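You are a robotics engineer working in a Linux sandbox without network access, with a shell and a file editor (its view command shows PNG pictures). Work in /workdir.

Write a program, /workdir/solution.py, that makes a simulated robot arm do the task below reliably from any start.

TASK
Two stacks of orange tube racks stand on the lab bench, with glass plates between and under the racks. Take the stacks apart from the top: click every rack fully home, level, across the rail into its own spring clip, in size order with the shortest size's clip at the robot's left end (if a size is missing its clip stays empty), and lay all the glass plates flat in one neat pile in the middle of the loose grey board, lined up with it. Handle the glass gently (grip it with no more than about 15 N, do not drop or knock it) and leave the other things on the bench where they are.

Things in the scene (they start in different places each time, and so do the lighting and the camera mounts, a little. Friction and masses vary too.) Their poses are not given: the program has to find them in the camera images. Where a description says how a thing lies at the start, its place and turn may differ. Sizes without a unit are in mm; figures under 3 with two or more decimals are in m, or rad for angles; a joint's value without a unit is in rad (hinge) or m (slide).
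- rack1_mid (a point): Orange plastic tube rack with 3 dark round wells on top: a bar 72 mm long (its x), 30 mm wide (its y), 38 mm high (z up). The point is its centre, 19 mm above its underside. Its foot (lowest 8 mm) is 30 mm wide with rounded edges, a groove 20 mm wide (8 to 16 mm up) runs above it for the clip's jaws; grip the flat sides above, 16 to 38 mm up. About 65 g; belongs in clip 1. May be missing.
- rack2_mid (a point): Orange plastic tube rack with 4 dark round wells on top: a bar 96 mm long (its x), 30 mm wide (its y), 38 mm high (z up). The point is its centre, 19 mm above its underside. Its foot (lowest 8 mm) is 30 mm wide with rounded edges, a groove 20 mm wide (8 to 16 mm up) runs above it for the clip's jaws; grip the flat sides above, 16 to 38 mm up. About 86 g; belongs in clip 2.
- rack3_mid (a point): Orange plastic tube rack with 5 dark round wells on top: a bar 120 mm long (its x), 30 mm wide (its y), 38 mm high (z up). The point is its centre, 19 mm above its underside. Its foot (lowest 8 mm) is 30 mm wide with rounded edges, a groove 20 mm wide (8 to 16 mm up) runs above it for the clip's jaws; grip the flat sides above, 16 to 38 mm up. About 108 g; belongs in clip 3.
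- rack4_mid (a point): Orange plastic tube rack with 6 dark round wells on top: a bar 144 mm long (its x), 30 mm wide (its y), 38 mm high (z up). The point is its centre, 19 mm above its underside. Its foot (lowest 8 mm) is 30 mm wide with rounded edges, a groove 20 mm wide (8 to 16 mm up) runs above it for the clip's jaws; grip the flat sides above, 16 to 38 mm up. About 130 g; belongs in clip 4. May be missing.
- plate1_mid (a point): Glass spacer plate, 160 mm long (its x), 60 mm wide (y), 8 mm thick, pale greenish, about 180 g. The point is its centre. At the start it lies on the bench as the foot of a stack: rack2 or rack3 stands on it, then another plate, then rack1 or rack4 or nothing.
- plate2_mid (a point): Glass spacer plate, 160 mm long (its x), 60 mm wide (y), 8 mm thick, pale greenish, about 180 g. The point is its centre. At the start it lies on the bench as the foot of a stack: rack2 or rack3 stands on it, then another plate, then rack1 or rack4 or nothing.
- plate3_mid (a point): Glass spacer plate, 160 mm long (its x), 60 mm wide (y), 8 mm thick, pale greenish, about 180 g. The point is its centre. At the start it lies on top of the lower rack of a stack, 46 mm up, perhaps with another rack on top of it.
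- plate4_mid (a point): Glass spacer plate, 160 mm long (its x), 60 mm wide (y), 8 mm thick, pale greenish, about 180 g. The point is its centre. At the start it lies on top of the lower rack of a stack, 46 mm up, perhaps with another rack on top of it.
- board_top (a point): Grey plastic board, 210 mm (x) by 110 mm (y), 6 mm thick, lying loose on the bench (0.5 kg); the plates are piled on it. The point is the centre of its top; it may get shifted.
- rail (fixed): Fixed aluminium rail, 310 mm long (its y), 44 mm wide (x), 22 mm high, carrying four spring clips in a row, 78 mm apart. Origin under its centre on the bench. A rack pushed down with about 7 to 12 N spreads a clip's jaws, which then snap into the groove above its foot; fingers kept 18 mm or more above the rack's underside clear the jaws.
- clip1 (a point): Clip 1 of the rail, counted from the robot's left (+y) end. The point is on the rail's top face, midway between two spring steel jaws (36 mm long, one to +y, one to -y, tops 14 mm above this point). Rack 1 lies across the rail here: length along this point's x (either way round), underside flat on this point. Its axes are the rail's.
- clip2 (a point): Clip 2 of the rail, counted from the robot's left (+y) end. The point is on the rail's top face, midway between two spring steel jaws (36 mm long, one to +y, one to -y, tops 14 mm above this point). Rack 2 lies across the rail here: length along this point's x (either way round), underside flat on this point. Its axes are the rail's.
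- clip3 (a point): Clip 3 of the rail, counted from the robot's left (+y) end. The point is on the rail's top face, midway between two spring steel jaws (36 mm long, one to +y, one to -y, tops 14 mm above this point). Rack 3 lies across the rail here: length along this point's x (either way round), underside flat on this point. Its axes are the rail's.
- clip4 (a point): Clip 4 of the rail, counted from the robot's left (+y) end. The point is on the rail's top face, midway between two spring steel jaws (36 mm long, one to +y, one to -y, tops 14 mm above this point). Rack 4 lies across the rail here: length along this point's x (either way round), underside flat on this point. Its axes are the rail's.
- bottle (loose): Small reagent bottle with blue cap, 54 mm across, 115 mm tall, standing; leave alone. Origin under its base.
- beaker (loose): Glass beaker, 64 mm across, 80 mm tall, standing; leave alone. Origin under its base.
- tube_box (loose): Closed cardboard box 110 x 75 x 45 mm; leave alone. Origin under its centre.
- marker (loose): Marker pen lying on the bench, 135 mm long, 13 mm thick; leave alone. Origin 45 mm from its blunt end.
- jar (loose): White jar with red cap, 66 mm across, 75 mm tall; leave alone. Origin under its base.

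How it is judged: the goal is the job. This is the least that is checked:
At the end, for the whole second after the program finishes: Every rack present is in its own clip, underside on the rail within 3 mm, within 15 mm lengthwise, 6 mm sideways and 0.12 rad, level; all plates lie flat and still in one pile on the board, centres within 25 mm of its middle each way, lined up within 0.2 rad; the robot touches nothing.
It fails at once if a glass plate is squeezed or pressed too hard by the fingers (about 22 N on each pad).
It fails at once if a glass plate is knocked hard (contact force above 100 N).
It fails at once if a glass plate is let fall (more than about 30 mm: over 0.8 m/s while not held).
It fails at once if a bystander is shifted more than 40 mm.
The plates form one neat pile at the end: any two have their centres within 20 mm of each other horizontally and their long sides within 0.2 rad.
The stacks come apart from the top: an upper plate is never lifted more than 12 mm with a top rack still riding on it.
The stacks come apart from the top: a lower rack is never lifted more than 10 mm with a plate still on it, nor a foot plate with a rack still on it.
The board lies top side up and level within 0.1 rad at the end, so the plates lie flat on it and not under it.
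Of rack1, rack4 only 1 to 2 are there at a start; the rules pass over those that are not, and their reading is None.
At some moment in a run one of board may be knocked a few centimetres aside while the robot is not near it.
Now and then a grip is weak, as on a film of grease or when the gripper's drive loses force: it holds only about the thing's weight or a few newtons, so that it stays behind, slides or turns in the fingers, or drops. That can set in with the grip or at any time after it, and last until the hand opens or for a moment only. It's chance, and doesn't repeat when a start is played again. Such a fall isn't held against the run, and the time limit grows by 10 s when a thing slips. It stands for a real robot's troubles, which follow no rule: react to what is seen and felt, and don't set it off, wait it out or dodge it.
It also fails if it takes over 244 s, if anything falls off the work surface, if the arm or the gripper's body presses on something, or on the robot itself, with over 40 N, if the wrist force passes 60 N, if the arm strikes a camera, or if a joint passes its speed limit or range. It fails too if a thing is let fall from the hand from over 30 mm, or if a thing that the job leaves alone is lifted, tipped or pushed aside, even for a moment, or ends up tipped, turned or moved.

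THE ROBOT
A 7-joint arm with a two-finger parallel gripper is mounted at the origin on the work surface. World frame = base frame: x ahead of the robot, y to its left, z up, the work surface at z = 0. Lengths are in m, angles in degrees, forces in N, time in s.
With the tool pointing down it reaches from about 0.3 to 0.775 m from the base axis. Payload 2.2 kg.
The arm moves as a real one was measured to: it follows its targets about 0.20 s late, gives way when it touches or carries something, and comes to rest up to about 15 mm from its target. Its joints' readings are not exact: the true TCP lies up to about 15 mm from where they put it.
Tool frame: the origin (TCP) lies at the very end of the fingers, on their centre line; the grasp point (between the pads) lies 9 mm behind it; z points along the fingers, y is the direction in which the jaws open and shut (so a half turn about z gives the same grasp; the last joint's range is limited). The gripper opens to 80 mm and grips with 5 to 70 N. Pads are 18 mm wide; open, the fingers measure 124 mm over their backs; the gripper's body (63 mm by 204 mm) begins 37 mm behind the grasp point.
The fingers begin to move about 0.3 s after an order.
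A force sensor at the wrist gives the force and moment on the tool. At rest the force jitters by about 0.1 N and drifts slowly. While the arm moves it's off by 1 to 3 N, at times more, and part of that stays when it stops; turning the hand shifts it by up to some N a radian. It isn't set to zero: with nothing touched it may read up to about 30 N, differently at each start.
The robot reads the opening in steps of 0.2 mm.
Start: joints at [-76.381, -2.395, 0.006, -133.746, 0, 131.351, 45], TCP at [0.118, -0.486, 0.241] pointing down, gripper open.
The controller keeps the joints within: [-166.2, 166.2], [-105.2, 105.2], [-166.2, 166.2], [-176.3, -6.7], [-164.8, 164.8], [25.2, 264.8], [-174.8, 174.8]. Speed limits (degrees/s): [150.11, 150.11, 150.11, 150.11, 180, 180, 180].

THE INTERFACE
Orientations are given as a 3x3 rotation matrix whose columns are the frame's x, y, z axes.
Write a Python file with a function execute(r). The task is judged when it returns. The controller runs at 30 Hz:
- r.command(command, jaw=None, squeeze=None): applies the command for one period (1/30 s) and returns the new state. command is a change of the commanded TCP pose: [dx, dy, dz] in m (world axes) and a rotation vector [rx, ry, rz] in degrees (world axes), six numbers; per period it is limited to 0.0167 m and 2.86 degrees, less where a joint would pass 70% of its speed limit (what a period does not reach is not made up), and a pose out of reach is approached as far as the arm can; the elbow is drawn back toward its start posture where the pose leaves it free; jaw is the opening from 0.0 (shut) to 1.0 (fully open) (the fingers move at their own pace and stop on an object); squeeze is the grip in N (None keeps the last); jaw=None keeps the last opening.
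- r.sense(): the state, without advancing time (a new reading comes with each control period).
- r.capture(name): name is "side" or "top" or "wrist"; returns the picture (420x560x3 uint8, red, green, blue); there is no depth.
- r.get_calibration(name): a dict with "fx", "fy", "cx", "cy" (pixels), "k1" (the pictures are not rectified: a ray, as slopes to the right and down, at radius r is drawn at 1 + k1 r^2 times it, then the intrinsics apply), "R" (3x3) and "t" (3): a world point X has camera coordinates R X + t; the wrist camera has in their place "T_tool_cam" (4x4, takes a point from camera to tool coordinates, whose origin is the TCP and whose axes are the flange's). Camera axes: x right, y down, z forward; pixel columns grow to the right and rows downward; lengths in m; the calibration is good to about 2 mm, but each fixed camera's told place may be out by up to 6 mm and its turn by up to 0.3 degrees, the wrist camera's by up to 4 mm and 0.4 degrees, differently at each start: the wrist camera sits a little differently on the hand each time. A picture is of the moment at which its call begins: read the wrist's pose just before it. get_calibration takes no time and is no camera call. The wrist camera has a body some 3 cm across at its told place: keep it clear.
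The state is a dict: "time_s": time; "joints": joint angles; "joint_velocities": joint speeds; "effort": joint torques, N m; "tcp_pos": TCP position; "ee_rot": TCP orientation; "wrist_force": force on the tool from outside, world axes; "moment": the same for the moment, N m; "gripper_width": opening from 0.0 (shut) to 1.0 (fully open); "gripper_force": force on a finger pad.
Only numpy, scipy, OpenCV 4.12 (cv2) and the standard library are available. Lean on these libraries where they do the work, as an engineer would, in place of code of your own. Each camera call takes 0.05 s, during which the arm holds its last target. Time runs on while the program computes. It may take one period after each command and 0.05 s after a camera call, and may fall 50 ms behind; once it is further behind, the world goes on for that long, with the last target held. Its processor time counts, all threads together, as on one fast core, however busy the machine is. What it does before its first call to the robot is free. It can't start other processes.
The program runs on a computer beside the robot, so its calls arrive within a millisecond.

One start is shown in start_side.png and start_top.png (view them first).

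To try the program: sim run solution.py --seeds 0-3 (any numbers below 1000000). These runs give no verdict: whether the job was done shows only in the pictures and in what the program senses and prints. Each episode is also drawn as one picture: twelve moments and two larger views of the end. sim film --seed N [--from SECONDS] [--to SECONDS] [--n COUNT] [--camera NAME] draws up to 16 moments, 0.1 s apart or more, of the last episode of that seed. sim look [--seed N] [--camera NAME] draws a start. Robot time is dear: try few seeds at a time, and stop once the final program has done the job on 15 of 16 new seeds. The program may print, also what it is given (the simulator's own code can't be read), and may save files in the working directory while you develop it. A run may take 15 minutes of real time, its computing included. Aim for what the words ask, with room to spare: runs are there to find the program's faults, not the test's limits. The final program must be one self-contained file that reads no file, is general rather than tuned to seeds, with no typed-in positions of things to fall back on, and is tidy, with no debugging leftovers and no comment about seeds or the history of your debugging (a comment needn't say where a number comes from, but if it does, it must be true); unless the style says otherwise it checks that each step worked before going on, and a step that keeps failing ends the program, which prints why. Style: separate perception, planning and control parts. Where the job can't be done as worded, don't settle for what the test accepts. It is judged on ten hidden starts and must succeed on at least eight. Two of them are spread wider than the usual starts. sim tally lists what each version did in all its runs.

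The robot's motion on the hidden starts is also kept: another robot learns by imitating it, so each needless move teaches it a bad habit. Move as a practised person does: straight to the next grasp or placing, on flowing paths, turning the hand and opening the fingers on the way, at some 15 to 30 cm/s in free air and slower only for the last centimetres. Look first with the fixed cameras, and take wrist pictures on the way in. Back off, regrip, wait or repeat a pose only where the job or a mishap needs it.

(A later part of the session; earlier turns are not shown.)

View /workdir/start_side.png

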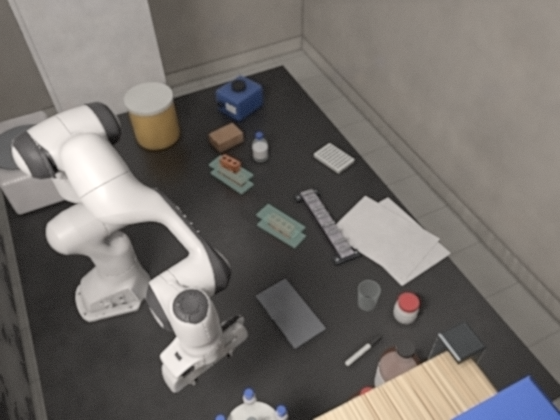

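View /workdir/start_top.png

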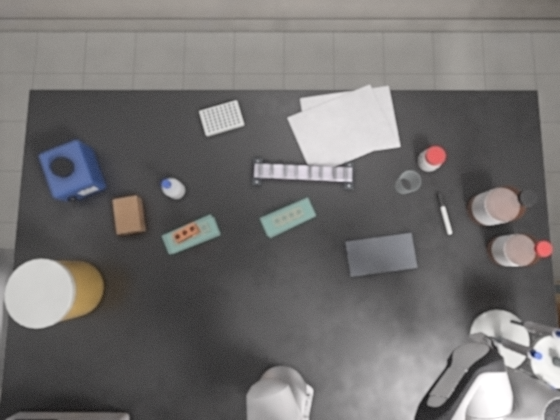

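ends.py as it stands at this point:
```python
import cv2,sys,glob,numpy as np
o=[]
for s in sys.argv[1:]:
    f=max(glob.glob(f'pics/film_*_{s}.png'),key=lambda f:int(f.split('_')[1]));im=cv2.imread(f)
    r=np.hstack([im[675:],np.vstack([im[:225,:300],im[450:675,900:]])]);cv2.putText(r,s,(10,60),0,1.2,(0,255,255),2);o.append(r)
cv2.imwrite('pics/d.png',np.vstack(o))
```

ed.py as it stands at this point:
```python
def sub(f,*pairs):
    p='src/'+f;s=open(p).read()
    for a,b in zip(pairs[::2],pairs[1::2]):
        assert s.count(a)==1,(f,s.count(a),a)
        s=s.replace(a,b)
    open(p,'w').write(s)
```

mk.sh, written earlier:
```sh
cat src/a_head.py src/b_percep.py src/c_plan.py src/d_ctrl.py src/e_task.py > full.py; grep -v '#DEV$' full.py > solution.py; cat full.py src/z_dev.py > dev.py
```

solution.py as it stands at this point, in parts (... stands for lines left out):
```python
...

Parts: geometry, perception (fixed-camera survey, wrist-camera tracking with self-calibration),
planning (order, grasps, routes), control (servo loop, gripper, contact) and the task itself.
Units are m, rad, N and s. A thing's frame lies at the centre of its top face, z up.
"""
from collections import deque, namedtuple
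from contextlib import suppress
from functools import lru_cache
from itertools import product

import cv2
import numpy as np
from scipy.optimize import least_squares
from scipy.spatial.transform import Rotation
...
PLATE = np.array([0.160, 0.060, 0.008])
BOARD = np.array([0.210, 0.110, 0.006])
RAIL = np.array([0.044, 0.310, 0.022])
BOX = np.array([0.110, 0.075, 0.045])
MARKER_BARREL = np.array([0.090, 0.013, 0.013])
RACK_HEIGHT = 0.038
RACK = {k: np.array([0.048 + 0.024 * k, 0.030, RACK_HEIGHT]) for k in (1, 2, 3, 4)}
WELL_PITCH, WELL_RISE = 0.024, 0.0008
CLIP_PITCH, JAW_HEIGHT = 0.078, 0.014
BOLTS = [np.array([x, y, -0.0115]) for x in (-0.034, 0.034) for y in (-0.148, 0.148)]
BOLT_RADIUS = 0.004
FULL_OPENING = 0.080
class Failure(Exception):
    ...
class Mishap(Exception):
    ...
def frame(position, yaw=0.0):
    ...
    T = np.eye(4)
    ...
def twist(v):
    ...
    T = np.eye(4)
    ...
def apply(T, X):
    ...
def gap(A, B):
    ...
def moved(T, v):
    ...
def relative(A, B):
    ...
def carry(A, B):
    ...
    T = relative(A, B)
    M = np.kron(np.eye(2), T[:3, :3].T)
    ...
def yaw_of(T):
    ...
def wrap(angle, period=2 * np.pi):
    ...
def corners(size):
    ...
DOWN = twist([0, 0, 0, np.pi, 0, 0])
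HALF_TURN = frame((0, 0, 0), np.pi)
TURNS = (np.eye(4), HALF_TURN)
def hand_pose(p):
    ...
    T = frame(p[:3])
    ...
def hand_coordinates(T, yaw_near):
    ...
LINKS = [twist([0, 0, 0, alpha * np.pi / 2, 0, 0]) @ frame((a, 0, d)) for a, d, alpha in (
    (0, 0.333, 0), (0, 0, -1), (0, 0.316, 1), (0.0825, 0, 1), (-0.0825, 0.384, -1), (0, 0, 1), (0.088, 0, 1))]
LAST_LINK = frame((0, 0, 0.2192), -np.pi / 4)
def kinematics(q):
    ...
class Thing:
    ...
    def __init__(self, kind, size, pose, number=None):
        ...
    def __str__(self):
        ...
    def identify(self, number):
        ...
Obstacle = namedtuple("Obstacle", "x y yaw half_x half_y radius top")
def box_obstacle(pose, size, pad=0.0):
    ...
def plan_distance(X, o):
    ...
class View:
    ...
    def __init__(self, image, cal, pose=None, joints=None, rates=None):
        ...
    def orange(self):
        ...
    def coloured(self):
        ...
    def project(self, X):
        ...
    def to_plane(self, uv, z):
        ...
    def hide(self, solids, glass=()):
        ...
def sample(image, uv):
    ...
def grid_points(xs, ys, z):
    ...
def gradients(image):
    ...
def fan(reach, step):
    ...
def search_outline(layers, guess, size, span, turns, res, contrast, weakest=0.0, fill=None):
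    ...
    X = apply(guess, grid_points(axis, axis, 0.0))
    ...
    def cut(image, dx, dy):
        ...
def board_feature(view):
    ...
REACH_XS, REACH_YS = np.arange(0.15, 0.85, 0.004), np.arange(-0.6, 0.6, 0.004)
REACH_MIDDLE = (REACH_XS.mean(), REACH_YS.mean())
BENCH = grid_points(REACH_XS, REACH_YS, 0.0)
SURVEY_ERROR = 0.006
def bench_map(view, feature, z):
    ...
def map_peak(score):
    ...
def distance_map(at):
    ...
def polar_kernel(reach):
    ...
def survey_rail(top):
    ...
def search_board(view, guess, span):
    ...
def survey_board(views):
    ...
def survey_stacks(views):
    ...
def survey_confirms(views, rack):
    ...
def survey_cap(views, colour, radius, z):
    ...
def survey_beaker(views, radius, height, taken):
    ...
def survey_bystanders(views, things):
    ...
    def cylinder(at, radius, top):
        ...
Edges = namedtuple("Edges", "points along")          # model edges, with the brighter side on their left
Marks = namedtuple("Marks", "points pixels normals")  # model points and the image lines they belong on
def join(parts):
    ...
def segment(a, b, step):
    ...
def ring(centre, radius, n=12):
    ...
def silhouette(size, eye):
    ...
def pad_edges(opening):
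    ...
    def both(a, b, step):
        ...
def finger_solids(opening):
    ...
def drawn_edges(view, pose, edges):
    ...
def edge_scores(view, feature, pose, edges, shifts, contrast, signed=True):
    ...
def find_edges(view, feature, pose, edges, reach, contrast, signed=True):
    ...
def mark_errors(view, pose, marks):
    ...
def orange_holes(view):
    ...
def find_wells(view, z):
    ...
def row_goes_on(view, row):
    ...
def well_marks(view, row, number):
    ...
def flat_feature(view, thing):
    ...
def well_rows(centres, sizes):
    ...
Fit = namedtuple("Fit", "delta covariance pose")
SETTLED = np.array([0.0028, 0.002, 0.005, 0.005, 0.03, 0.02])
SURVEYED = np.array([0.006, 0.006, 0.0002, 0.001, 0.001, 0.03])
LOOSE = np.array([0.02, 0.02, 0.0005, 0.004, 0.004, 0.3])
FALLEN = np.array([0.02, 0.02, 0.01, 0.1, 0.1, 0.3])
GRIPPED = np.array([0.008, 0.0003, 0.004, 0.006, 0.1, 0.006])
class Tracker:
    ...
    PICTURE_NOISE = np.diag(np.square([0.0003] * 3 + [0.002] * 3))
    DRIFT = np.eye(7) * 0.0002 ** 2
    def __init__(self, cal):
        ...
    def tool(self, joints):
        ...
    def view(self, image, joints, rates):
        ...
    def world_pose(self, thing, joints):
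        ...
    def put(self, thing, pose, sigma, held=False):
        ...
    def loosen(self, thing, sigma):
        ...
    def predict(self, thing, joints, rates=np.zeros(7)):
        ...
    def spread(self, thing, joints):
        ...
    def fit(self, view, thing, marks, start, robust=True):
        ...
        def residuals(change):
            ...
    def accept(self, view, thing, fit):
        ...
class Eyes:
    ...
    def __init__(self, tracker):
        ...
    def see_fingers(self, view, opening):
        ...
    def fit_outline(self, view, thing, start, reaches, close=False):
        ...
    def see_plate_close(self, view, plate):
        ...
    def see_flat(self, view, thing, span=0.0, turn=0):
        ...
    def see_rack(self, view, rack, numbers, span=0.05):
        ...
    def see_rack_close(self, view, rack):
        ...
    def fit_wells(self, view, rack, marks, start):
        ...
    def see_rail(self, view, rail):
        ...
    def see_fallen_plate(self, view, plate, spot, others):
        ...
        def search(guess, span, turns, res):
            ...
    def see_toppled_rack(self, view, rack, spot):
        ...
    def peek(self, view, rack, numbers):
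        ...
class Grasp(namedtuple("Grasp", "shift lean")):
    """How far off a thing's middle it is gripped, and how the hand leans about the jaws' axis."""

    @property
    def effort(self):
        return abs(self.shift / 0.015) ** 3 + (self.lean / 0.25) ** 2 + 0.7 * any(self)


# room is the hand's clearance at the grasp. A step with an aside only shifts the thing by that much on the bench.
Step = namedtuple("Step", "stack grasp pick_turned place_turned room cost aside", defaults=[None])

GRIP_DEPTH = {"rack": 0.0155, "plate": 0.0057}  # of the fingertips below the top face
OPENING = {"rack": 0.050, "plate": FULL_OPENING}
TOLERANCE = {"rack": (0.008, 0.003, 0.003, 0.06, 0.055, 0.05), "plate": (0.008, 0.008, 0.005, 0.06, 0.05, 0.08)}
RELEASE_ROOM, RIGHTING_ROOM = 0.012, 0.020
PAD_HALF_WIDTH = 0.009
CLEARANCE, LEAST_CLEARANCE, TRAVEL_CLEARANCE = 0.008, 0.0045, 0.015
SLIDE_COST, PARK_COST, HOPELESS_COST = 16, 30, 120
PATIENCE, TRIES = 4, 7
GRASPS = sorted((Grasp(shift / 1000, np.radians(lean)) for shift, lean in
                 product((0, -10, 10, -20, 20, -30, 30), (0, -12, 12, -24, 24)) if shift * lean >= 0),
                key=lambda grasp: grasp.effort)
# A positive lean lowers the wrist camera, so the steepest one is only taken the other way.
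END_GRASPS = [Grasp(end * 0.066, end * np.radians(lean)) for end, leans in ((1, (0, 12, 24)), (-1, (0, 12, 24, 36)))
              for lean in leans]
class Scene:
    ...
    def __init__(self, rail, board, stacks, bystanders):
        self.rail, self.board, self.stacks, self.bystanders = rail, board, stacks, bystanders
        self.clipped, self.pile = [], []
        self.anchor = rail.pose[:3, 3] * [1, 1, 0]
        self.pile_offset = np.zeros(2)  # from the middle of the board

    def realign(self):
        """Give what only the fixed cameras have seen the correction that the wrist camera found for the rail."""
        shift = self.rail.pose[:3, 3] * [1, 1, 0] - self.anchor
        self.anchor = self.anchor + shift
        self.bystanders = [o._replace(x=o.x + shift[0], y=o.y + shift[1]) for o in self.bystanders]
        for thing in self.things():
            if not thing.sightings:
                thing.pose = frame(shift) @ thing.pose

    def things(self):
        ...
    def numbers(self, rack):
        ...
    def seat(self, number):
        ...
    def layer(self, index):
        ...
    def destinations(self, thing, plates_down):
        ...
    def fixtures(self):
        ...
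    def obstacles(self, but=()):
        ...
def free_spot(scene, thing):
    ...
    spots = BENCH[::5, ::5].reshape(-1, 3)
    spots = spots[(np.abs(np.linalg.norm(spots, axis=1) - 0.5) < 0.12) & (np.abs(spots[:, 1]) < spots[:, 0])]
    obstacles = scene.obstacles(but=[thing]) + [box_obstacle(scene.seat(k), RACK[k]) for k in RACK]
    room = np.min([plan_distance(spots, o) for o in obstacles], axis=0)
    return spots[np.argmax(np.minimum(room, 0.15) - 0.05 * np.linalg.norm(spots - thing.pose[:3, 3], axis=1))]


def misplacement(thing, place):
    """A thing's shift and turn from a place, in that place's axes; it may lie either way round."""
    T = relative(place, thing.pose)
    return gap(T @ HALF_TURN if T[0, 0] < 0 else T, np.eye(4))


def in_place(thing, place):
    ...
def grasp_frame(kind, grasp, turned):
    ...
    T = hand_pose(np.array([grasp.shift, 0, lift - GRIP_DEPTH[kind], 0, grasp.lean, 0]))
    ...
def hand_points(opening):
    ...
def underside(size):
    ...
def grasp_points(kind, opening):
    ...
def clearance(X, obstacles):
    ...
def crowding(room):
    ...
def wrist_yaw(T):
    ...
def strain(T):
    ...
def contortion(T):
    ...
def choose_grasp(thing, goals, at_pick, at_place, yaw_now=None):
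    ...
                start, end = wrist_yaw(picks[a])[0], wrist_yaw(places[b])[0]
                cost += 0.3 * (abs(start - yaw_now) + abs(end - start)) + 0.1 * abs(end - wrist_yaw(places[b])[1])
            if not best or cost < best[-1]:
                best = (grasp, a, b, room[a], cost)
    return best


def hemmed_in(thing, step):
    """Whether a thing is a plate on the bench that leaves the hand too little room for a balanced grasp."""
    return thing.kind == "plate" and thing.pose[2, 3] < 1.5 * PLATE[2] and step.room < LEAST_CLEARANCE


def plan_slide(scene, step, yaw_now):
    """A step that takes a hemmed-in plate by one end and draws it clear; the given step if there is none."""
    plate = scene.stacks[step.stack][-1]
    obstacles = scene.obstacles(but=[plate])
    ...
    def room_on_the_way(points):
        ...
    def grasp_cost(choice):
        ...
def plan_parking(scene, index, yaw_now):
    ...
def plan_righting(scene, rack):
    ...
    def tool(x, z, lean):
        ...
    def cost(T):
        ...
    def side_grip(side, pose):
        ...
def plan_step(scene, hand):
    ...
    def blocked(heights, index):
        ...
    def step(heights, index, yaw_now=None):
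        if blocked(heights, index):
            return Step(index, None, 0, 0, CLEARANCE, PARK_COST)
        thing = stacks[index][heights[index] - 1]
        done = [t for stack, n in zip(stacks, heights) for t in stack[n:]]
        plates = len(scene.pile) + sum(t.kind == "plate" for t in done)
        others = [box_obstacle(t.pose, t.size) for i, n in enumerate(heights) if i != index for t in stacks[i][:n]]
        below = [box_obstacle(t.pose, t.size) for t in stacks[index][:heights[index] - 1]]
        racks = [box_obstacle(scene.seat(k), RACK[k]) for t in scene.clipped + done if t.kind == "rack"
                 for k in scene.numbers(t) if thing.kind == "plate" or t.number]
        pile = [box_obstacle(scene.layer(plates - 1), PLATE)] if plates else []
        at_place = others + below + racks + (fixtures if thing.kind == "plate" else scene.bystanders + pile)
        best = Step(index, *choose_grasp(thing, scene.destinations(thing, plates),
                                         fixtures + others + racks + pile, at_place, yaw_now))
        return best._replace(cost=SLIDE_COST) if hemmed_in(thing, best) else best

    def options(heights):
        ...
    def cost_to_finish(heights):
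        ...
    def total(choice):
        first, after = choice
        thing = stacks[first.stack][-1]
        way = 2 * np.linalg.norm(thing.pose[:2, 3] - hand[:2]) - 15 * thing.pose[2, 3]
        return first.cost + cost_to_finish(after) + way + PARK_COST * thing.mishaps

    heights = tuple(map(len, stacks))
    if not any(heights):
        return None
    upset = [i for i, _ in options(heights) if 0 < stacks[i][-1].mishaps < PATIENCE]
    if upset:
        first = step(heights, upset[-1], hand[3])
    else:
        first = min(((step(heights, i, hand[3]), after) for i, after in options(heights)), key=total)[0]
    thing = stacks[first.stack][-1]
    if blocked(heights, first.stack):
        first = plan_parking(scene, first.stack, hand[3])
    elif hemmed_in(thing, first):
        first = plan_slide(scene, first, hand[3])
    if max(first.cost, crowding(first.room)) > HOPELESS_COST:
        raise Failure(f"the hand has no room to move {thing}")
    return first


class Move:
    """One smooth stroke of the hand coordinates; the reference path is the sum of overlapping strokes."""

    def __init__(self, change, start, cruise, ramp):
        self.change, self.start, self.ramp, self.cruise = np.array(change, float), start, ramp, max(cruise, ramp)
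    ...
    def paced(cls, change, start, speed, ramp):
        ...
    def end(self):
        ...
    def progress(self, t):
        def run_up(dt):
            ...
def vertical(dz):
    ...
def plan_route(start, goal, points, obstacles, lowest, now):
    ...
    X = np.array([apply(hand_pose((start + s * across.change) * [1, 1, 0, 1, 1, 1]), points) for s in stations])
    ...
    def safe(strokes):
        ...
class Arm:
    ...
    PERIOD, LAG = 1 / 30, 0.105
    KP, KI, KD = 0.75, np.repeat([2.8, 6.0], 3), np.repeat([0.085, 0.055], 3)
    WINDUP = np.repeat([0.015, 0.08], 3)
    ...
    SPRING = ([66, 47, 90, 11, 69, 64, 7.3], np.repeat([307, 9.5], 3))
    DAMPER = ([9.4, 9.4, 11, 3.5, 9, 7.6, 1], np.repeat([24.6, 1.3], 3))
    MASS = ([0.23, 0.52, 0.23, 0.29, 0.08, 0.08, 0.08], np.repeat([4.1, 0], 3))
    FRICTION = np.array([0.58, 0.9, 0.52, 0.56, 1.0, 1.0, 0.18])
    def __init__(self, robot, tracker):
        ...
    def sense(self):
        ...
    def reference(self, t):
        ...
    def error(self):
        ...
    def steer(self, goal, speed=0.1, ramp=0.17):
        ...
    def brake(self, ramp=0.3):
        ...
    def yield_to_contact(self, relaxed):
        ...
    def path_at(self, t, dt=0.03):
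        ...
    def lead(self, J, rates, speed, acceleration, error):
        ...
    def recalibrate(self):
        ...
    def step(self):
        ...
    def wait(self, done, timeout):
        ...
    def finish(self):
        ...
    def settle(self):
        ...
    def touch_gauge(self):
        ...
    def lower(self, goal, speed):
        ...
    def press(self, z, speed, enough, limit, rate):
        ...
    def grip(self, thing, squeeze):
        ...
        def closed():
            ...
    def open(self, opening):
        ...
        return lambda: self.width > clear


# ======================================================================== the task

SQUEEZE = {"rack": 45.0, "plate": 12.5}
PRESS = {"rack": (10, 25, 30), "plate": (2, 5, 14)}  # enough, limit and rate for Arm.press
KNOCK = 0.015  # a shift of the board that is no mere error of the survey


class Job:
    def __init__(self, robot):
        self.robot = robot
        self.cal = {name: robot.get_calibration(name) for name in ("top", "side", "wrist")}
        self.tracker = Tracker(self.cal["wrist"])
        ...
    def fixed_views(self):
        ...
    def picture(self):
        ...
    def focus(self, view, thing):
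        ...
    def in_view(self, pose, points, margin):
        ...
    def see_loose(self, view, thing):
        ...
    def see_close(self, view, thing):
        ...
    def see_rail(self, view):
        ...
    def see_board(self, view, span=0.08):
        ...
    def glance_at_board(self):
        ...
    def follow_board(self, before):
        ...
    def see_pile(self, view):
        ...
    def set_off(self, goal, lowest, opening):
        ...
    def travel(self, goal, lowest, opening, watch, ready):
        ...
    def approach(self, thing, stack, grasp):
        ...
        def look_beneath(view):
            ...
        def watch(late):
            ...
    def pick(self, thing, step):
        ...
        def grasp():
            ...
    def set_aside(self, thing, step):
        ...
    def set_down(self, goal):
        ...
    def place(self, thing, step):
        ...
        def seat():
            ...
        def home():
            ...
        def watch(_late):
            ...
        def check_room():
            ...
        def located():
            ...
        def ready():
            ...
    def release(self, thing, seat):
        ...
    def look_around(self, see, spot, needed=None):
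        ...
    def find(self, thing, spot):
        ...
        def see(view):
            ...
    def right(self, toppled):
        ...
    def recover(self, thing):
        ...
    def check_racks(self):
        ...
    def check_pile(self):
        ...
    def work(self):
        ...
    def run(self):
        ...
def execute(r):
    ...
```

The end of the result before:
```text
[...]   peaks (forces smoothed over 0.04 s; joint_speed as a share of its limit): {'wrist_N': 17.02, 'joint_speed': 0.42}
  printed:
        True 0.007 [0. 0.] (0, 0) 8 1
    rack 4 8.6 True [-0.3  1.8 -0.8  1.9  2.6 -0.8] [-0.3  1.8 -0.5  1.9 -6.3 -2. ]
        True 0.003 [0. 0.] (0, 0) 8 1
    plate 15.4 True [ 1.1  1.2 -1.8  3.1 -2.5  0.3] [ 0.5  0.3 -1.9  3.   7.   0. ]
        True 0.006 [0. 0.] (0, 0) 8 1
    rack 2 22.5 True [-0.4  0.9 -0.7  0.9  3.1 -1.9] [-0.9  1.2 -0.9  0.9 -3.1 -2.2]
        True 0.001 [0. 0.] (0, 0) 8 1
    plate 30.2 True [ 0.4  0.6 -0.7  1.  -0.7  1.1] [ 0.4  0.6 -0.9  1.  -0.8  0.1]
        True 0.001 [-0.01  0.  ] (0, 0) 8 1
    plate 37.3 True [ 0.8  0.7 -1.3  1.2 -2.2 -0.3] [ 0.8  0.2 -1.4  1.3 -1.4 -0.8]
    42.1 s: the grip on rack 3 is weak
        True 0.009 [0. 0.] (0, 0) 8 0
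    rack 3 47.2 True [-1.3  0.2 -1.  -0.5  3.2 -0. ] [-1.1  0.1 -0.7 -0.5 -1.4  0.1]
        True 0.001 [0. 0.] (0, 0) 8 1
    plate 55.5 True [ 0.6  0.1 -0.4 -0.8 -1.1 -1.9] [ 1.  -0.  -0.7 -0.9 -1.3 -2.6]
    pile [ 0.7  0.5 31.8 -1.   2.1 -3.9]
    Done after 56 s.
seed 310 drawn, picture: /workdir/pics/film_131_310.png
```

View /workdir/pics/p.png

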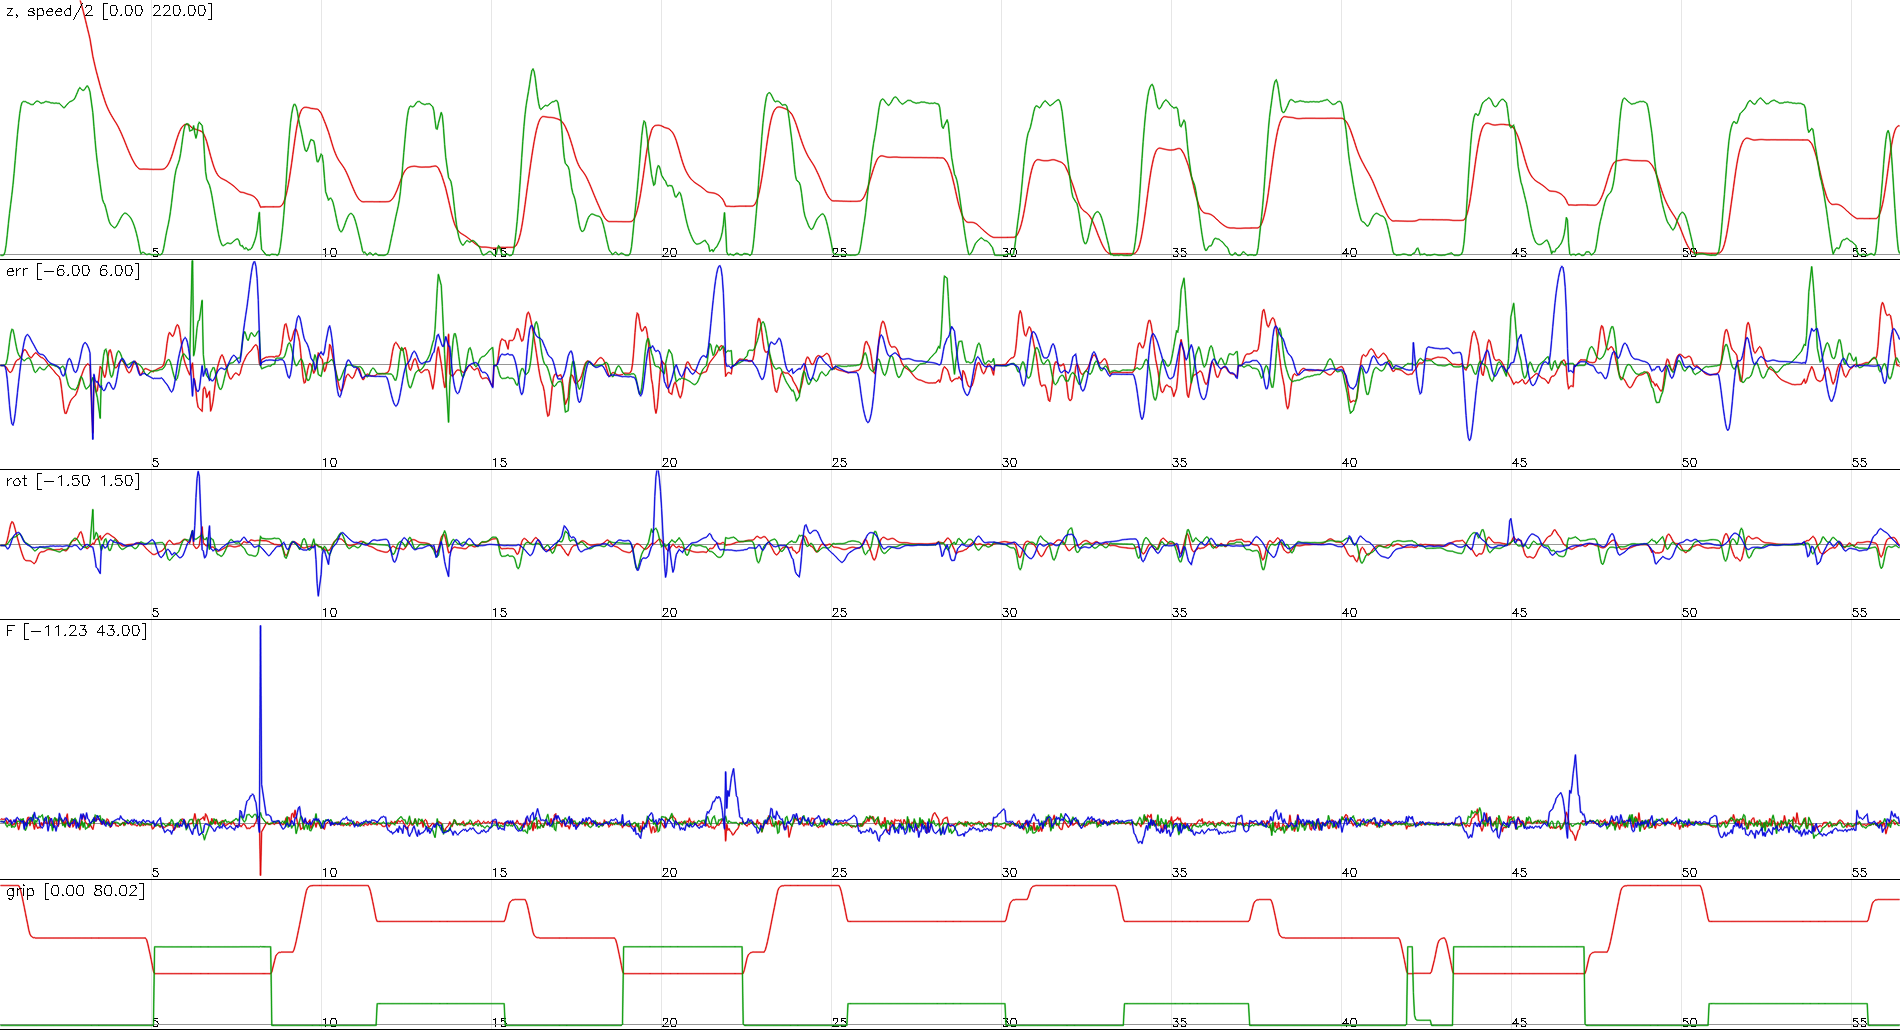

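```bash
cd /workdir && md5sum solution.py; sim run solution.py --seeds 312-315; sim tally | tail -2; python ends.py 312 313 314 315
```

View /workdir/pics/d.png

```text
bff18e395c6a08290d2cb0c040f00d4f  solution.py
seed 312: ran (64.58 s, 0.35 s of it while the program computed)
  peaks (forces smoothed over 0.04 s; joint_speed as a share of its limit): {'wrist_N': 15.84, 'joint_speed': 0.41}
  printed:
    3.8 s: the grip on rack 4 is weak
    18.4 s: the board has been knocked 48 mm aside
    Done after 63 s.
seed 313: ran (72.6 s, 0.7 s of it while the program computed)
  peaks (forces smoothed over 0.04 s; joint_speed as a share of its limit): {'wrist_N': 14.97, 'joint_speed': 0.48}
  printed:
    13.6 s: the grip on rack 4 is weak
    33.2 s: the board has been knocked 16 mm aside
    33.7 s: plate slipped out of the fingers
    Done after 71 s.
seed 314: ran (55.03 s, 0.28 s of it while the program computed)
  peaks (forces smoothed over 0.04 s; joint_speed as a share of its limit): {'wrist_N': 14.63, 'joint_speed': 0.48}
  printed:
    Done after 54 s.
seed 315: ran (18.87 s, 0.53 s of it while the program computed)
  peaks (forces smoothed over 0.04 s; joint_speed as a share of its limit): {'wrist_N': 20.96, 'joint_speed': 0.51}
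  printed:
    11.8 s: the board has been knocked 70 mm aside
    17.1 s: plate is not properly in its place
    Stopped: the hand has no room to move plate.
seed 312 drawn, picture: /workdir/pics/film_135_312.png
seed 313 drawn, picture: /workdir/pics/film_135_313.png
seed 314 drawn, picture: /workdir/pics/film_135_314.png
seed 315 drawn, picture: /workdir/pics/film_135_315.png
4 run
version 23, solution.py as it stands: 12 runs, on seeds 304-315; peak wrist force 28 N, highest fall 7 mm, largest shift of a thing to be left alone 0 mm
version 24, dev.py: 1 runs, on seeds 310; peak wrist force 17 N, highest fall 0 mm, largest shift of a thing to be left alone 0 mm
```

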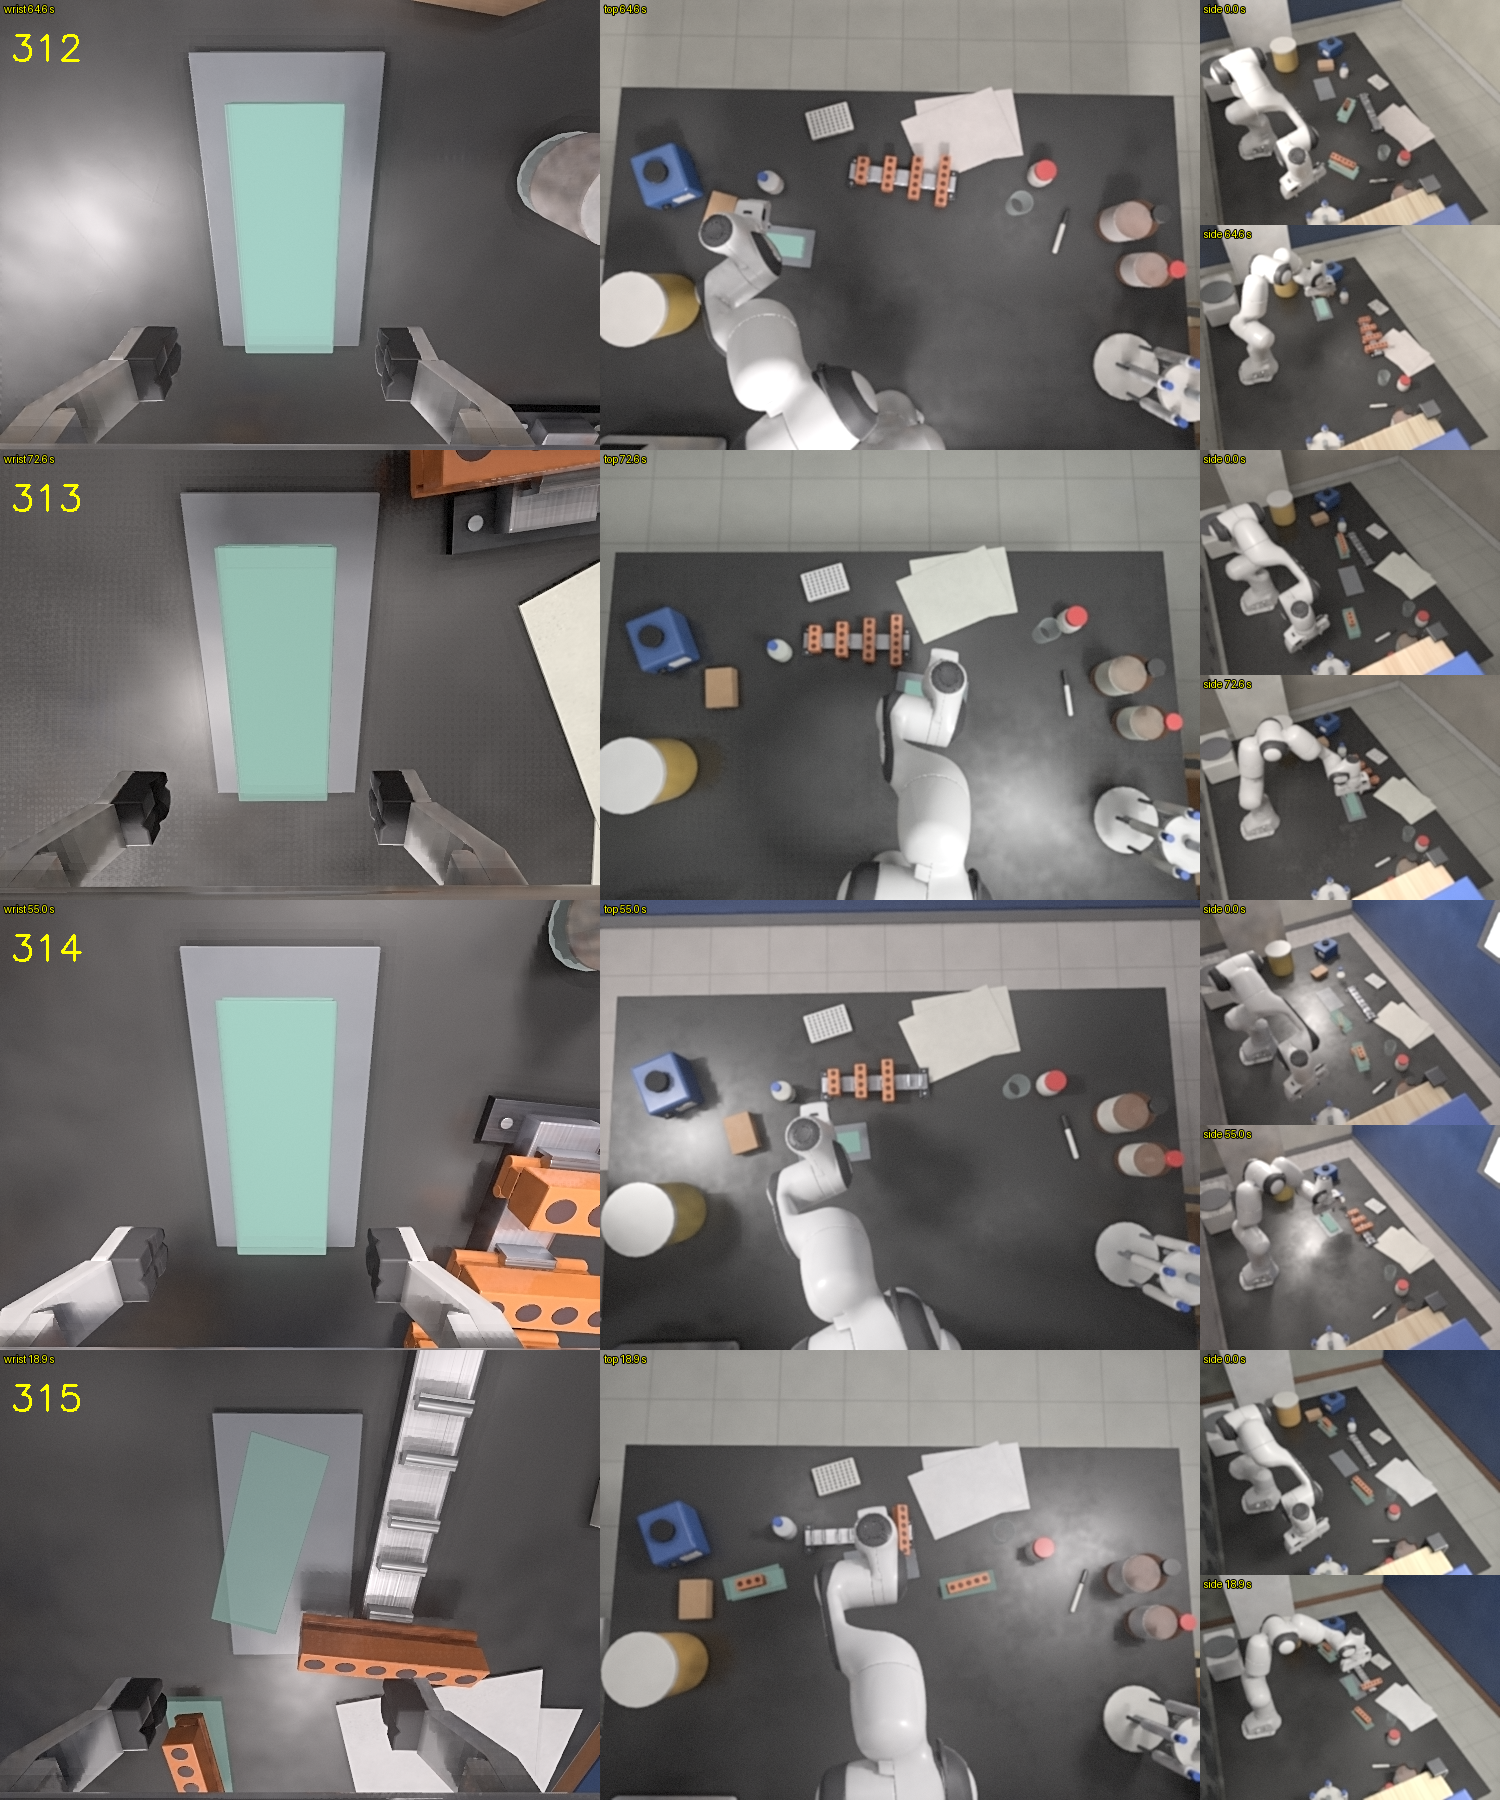

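```bash
cd /workdir && sim film --seed 315 --from 10.5 --to 17 --n 16 --camera wrist; sim film --seed 315 --from 0 --to 12 --n 12 --camera top
```

```text
picture: /workdir/pics/part_5_315.png
picture: /workdir/pics/part_6_315.png
```

View /workdir/pics/part_5_315.png

View /workdir/pics/part_6_315.png

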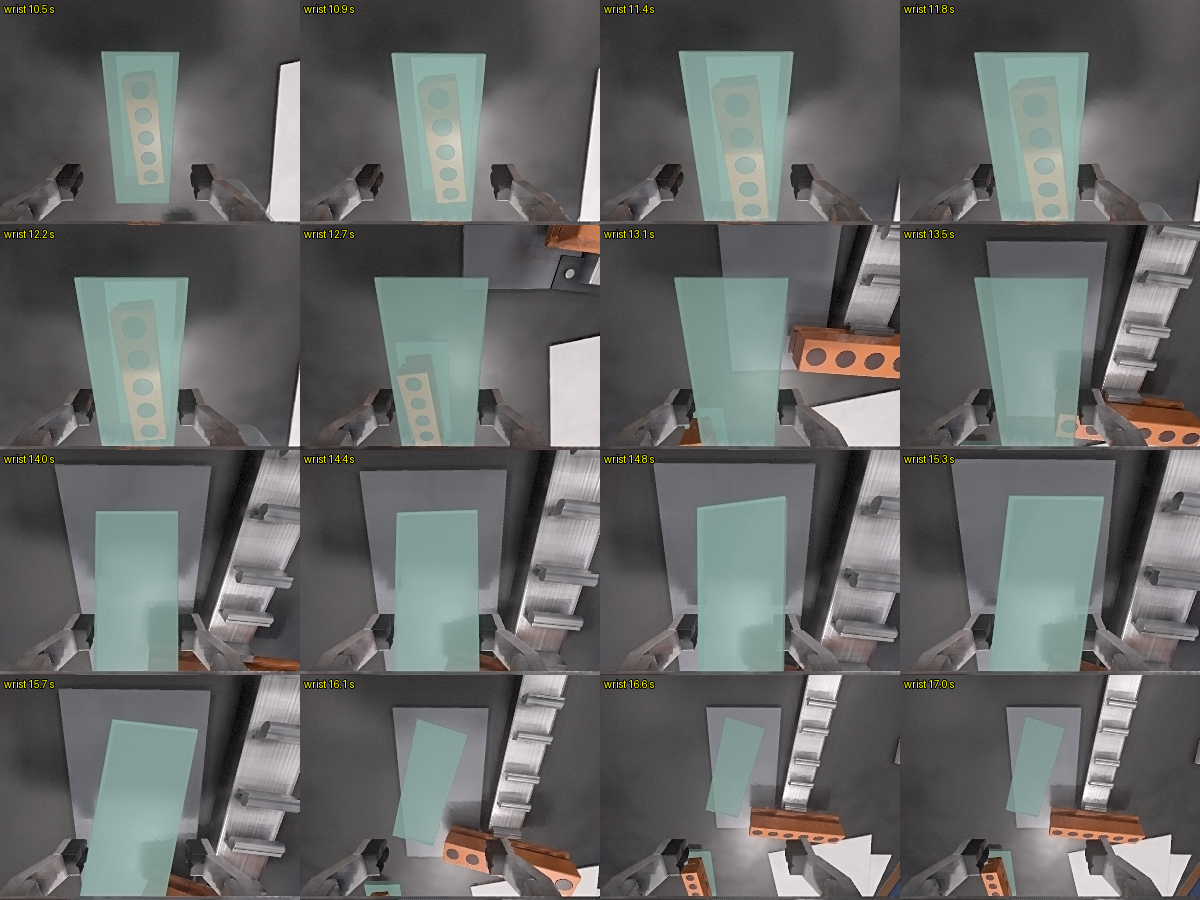

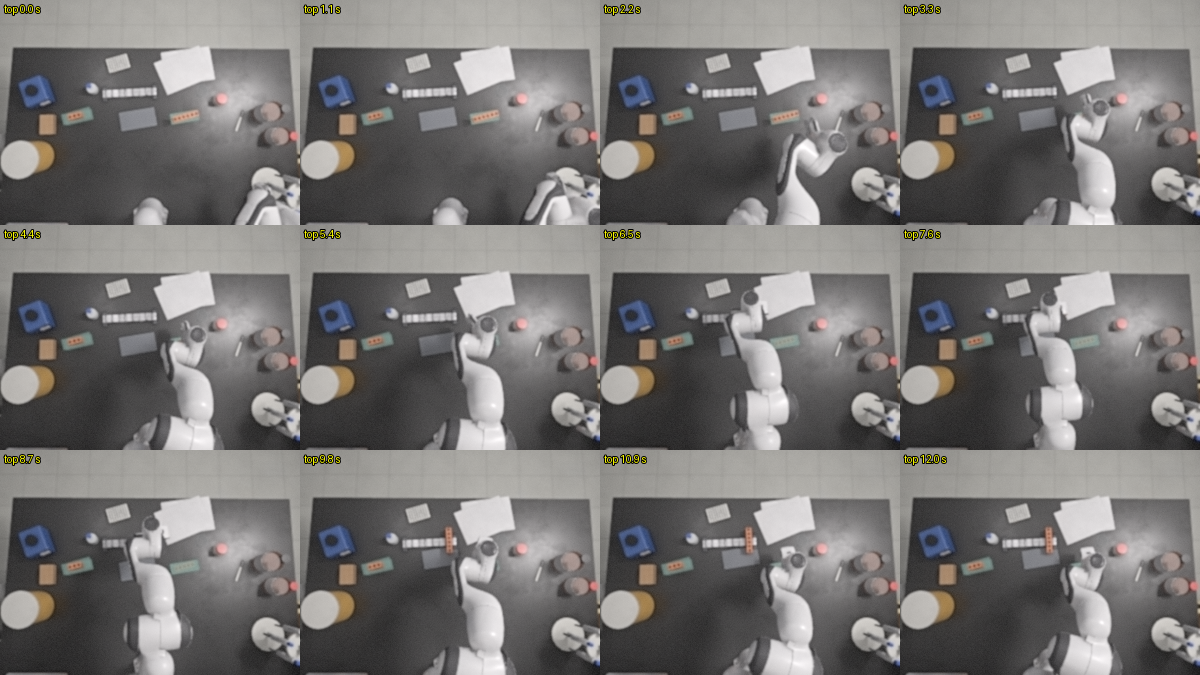

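```bash
cd /workdir && cat t11.py; cat mkscenes.py; grep -n "def plan_step" -A75 src/c_plan.py | head -5
```

```text
from solution import *
import solution,pickle,time,copy
names=['cap','bottle','jar','box','marker','beaker','rail']
for s,(rail,board,st,by) in pickle.load(open('data/scenes.pkl','rb')).items():
    line=[]
    for order in ((2,3),(3,2)):
        sc=Scene(rail,board,copy.deepcopy(st),by);hand=np.array([.12,-.49,.24,-1.33,0,0]);o=[]
        while any(sc.stacks):
            p=plan_step(sc,hand)
            if p.aside is not None:
                t0=time.process_time();plan_step(sc,hand);t=sc.stacks[p.stack][-1];t.pose=frame(p.aside)@t.pose;t.set_downs+=1;sc.stacks.append([sc.stacks[p.stack].pop()]);o.append(f'ASIDE {t} {np.round(p.grasp,3)}{np.round(p.aside*1e3)} room{p.room*1e3:.0f} {time.process_time()-t0:.2f}s');continue
            k=sc.stacks[p.stack];h=len(k);t=k.pop()
            if len(k)==2:k[1].identify(order[p.stack])
            obs=list(zip(names[:-1]+['beaker2'],sc.bystanders))+[('rail',sc.fixtures()[-1])]+[('clipped',box_obstacle(c.pose,c.size)) for c in sc.clipped]+[('stack',box_obstacle(c.pose,c.size)) for kk in sc.stacks if kk is not k for c in kk]
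            X=apply(t.pose@grasp_frame(t.kind,p.grasp,p.pick_turned),hand_points(OPENING[t.kind]))
            a=min((float(clearance(X,[ob])),n) for n,ob in obs)
            t.pose=sc.destinations(t,len(sc.pile))[0];(sc.pile if t.kind=='plate' else sc.clipped).append(t)
            T=t.pose@grasp_frame(t.kind,p.grasp,p.place_turned);hand=hand_coordinates(T,wrist_yaw(T)[0])
            X=apply(T,hand_points(t.size[1]+.012))
            b=min((float(clearance(X,[ob])),n) for n,ob in obs if t.kind=='plate' or n not in('rail','clipped'))
            if p.cost>11 or min(a[0],b[0])<.0045: o.append(f'h{h}({p.grasp.shift*1e3:.0f},{np.degrees(p.grasp.lean):.0f})c{p.cost:.0f}'+''.join(f' {w}:{x[1]}{x[0]*1e3:.0f}' for w,x in(('pick',a),('put',b)) if x[0]<.0079))
        line.append('; '.join(o))
    if any(line):print(s,line[0],' || ',line[1] if line[1]!=line[0] else 'same')
from t16 import *
out={}
for s in seeds:
    vs=views(s);rail,board,st=survey_rail(vs[0]),survey_board(vs),survey_stacks(vs)
    out[s]=(rail,board,st,survey_bystanders(vs,[rail,board]+[k[0] for k in st]))
    if len(out[s][3])>6: print(s,[np.round(o[:2],2) for o in out[s][3][5:]])
pickle.dump(out,open('data/scenes.pkl','wb'))
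273:def plan_step(scene, hand):
274-    """The first step of the order of work that leaves the hand the most room.
275-
276-    A mishap is put right first; if that keeps failing, whatever else may be in the way gets its turn.
277-    """
```

```bash
cd /workdir && cp -r src src_v23 && cp solution.py solution_v23.py && python - <<'E'
from ed import sub
sub('a_head.py','from functools import','from copy import copy\nfrom functools import')
sub('c_plan.py',
'''# room is the hand's clearance at the grasp. A step with an aside only shifts the thing by that much on the bench.
Step = namedtuple("Step", "stack grasp pick_turned place_turned room cost aside", defaults=[None])
''','''# room is the hand's clearance at the grasp. A step with an aside only shifts the thing by that much on the bench.
Step = namedtuple("Step", "stack grasp pick_turned place_turned room cost aside", defaults=[None])
Drag = namedtuple("Drag", "tool cost")  # of a knocked board; tool is the tool's pose in the board's frame
''',
'''OPENING = {"rack": 0.050, "plate": FULL_OPENING}''','''OPENING = {"rack": 0.050, "plate": FULL_OPENING, "board": 0.060}''',
'''SLIDE_COST, PARK_COST, HOPELESS_COST = 16, 30, 120
''','''SLIDE_COST, DRAG_COST, PARK_COST, HOPELESS_COST = 16, 16, 30, 120
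KNOCK = 0.015  # a shift of the board that is no mere error of the survey
''',
'''        self.pile_offset = np.zeros(2)  # from the middle of the board
''','''        self.pile_offset = np.zeros(2)  # from the middle of the board
        self.board_home = board.pose
''',
'''        self.anchor = self.anchor + shift
''','''        self.anchor, self.board_home = self.anchor + shift, frame(shift) @ self.board_home
''',
'''def plan_step(scene, hand):
    """The first step of the order of work that leaves the hand the most room.
''','''def plan_drag(scene, yaw_now):
    """Where on its margin the fingertips can press a knocked board to draw it back to where it lay."""
    board, home = scene.board.pose, scene.board_home
    way = [moved(board, share * gap(home, board)) for share in np.linspace(0, 1, 5)]
    obstacles, hand = scene.obstacles(but=[scene.board, *scene.pile]), hand_points(OPENING["board"])
    pile = [box_obstacle(plate.pose, PLATE) for plate in scene.pile]
    loose = [box_obstacle(stack[0].pose, stack[0].size) for stack in scene.stacks if stack]
    taken = clearance(apply(home, underside(BOARD)), loose) < 0

    def cost(tool):
        room = min(clearance(apply(board @ tool, hand), pile),
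                   *(clearance(apply(pose @ tool, hand), obstacles) for pose in way))
        return (crowding(room) + strain(board @ tool) + strain(home @ tool) + HOPELESS_COST * taken
                + 0.3 * abs(wrist_yaw(board @ tool)[0] - yaw_now))

    x, y = BOARD[:2] / 2 - 0.007
    margins = frame((x, 0, 0)), frame((0, y, 0), np.pi / 2)
    tools = [side @ margin @ turn @ DOWN for side, margin, turn in product(TURNS, margins, TURNS)]
    return min((Drag(tool, cost(tool)) for tool in tools), key=lambda drag: drag.cost)


def plan_order(scene, hand):
    """The first step of the order of work that leaves the hand the most room, and the cost of that order.
''',
'''        at_place = others + below + racks + (fixtures if thing.kind == "plate" else scene.bystanders + pile)
        best = Step(index, *choose_grasp(thing, scene.destinations(thing, plates),
                                         fixtures + others + racks + pile, at_place, yaw_now))
''','''        board = [box_obstacle(scene.board.pose, BOARD)] if on_bench(thing) else []
        at_pick = fixtures + others + racks + pile + board
        at_place = others + below + racks + (fixtures if thing.kind == "plate" else scene.bystanders + pile)
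        best = Step(index, *choose_grasp(thing, scene.destinations(thing, plates), at_pick, at_place, yaw_now))
''',
'''def hemmed_in(thing, step):
    """Whether a thing is a plate on the bench that leaves the hand too little room for a balanced grasp."""
    return thing.kind == "plate" and thing.pose[2, 3] < 1.5 * PLATE[2] and step.room < LEAST_CLEARANCE
''','''def on_bench(thing):
    return thing.pose[2, 3] < thing.size[2] + BOARD[2] / 2


def hemmed_in(thing, step):
    """Whether a thing is a plate on the bench that leaves the hand too little room for a balanced grasp."""
    return thing.kind == "plate" and on_bench(thing) and step.room < LEAST_CLEARANCE
''',
'''    if not any(heights):
        return None
    upset = [i for i, _ in options(heights) if 0 < stacks[i][-1].mishaps < PATIENCE]
    if upset:
        first = step(heights, upset[-1], hand[3])
    else:
        first = min(((step(heights, i, hand[3]), after) for i, after in options(heights)), key=total)[0]
    thing''','''    upset = [(i, after) for i, after in options(heights) if 0 < stacks[i][-1].mishaps < PATIENCE]
    best = min(((step(heights, i, hand[3]), after) for i, after in upset[-1:] or options(heights)), key=total)
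    first = best[0]
    thing''',
'''    if max(first.cost, crowding(first.room)) > HOPELESS_COST:
        raise Failure(f"the hand has no room to move {thing}")
    return first
''','''    return first, total(best)


def plan_step(scene, hand):
    """What to do next: the next step in order, unless a knocked board crowds the work and has to go back."""
    if not any(scene.stacks):
        return None
    first, cost = plan_order(scene, hand)
    if cost > DRAG_COST and knocked(scene.board.pose, scene.board_home) and scene.board.mishaps < PATIENCE:
        restored, drag = copy(scene), plan_drag(scene, hand[3])
        restored.board = Thing("board", BOARD, scene.board_home)
        if drag.cost < HOPELESS_COST and DRAG_COST + drag.cost + plan_order(restored, hand)[1] < cost:
            return drag
    if max(first.cost, crowding(first.room)) > HOPELESS_COST:
        raise Failure(f"the hand has no room to move {scene.stacks[first.stack][-1]}")
    return first
''',
'''def misplacement(thing, place):''','''def knocked(pose, before):
    return np.linalg.norm(gap(pose, before)[:2]) > KNOCK


def misplacement(thing, place):''')
sub('e_task.py','''KNOCK = 0.015  # a shift of the board that is no mere error of the survey
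''','')
E
sh mk.sh; python t11.py > /tmp/new.txt; sed 's/from solution import/from solution_v23 import/' t11.py > t11o.py; python t11o.py >/tmp/old.txt; diff <(sed 's/ 0\.[0-9]*s//g' /tmp/old.txt) <(sed 's/ 0\.[0-9]*s//g' /tmp/new.txt)
cat > t32.py <<'E'
from solution import *
import solution,pickle,time,sys
from copy import deepcopy
from multiprocessing import Pool
def one(a):
    s,(rail,board,st,by),k,drag=a
    rng=np.random.default_rng(s*10+k);solution.DRAG_COST=16 if drag else 1e9
    sc=Scene(rail,deepcopy(board),deepcopy(st),by);hand=np.array([.12,-.49,.24,-1.33,0,0]);order=((2,3),(3,2))[k%2]
    when=rng.integers(1,5);ang=rng.uniform(0,6.28);d=rng.uniform(.03,.07);dy=rng.normal(0,.04);n=0;worst=.008;dr=0;info=''
    feet=[Obstacle(*apply(rail.pose,(0,y,0))[:2],yaw_of(rail.pose),.042,.012,0,.01) for y in(-.148,.148)]+[box_obstacle(rail.pose,RAIL)]
    P=(grid_points(np.linspace(-.5,.5,22),np.linspace(-.5,.5,12),-1.)*BOARD).reshape(-1,3)
    try:
      while any(sc.stacks):
        if n==when:
            n+=1;h=sc.board.pose
            hard=feet+[box_obstacle(q[0].pose,q[0].size) for q in sc.stacks if q]+[o._replace(radius=o.radius-.006) for o in by]
            for u in np.linspace(0,1,30):
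                T=moved(h,u*np.array([d*np.cos(ang),d*np.sin(ang),0,0,0,dy]))
                if clearance(apply(T,P),hard)<0:break
                sc.board.pose=T
            for i,t in enumerate(sc.pile):t.pose=sc.layer(i)
        p=plan_step(sc,hand)
        if isinstance(p,Drag):
            dr=1;sc.board.pose=sc.board_home;info=f'{p.cost:.0f}'
            for i,t in enumerate(sc.pile):t.pose=sc.layer(i)
            continue
        n+=1
        if p.aside is not None:
            t=sc.stacks[p.stack][-1];t.pose=frame(p.aside)@t.pose;t.set_downs+=1;sc.stacks.append([sc.stacks[p.stack].pop()]);continue
        q=sc.stacks[p.stack];t=q.pop()
        if len(q)==2:q[1].identify(order[p.stack])
        t.pose=sc.destinations(t,len(sc.pile))[0]
        obs=sc.obstacles(but=[sc.board]+(sc.pile if t.kind=='plate' else sc.clipped))
        if t.kind=='rack':obs=[o for o in obs if o!=sc.fixtures()[-1]]
        X=apply(t.pose@grasp_frame(t.kind,p.grasp,p.place_turned),hand_points(t.size[1]+.012))
        worst=min(worst,p.room,clearance(X,obs),clearance(apply(t.pose,underside(t.size)),obs))
        (sc.pile if t.kind=='plate' else sc.clipped).append(t)
    except Failure as f: worst=-.05
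    return s,k,round(float(worst)*1e3,1),dr,info
if __name__=='__main__':
  S=pickle.load(open('data/scenes.pkl','rb'))
  for drag in (0,1):
    with Pool() as p:R=p.map(one,[(s,v,k,drag) for s,v in S.items() for k in range(6)])
    w=np.array([r[2] for r in R]);print(len(w),'<0:',(w<0).sum(),'<2:',(w<2).sum(),'<4:',(w<4).sum(),'drags',sum(r[3] for r in R));print([r for r in R if r[2]<2]);print([r[4] for r in R if r[3]])
E
time python t32.py
```

```text
564 <0: 23 <2: 36 <4: 66 drags 0
[(6, 0, 0.6, 0, ''), (6, 1, 0.6, 0, ''), (6, 2, 0.6, 0, ''), (6, 3, 0.6, 0, ''), (6, 4, 0.6, 0, ''), (6, 5, 0.6, 0, ''), (8, 0, -0.7, 0, ''), (8, 2, -2.0, 0, ''), (8, 4, -9.8, 0, ''), (11, 2, -50.0, 0, ''), (24, 0, -1.1, 0, ''), (24, 3, -6.7, 0, ''), (25, 1, -2.5, 0, ''), (30, 1, -8.8, 0, ''), (30, 4, -1.4, 0, ''), (41, 0, -12.1, 0, ''), (41, 1, -50.0, 0, ''), (102, 2, -9.1, 0, ''), (102, 3, -6.5, 0, ''), (203, 4, -4.2, 0, ''), (216, 3, -4.9, 0, ''), (216, 4, -5.9, 0, ''), (220, 0, -5.3, 0, ''), (220, 2, -5.3, 0, ''), (220, 4, -5.3, 0, ''), (222, 3, -5.2, 0, ''), (227, 2, -2.0, 0, ''), (227, 3, 1.4, 0, ''), (230, 1, -5.2, 0, ''), (230, 5, -11.4, 0, ''), (233, 0, 0.6, 0, ''), (233, 1, 0.6, 0, ''), (233, 2, 0.6, 0, ''), (233, 3, 0.6, 0, ''), (233, 4, 0.6, 0, ''), (233, 5, 0.6, 0, '')]
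[]
564 <0: 4 <2: 16 <4: 41 drags 37
[(6, 0, 0.6, 0, ''), (6, 1, 0.6, 0, ''), (6, 2, 0.6, 0, ''), (6, 3, 0.6, 0, ''), (6, 4, 0.6, 0, ''), (6, 5, 0.6, 0, ''), (30, 4, -1.4, 0, ''), (220, 0, -5.3, 0, ''), (220, 2, -5.3, 0, ''), (220, 4, -5.3, 0, ''), (233, 0, 0.6, 0, ''), (233, 1, 0.6, 0, ''), (233, 2, 0.6, 0, ''), (233, 3, 0.6, 0, ''), (233, 4, 0.6, 0, ''), (233, 5, 0.6, 0, '')]
['0', '0', '1', '1', '1', '0', '0', '0', '0', '0', '0', '0', '0', '0', '0', '0', '0', '1', '1', '0', '0', '0', '0', '0', '0', '0', '0', '0', '0', '0', '0', '0', '0', '0', '0', '0', '0']

real	1m55.772s
user	6m18.130s
sys	0m0.785s
```

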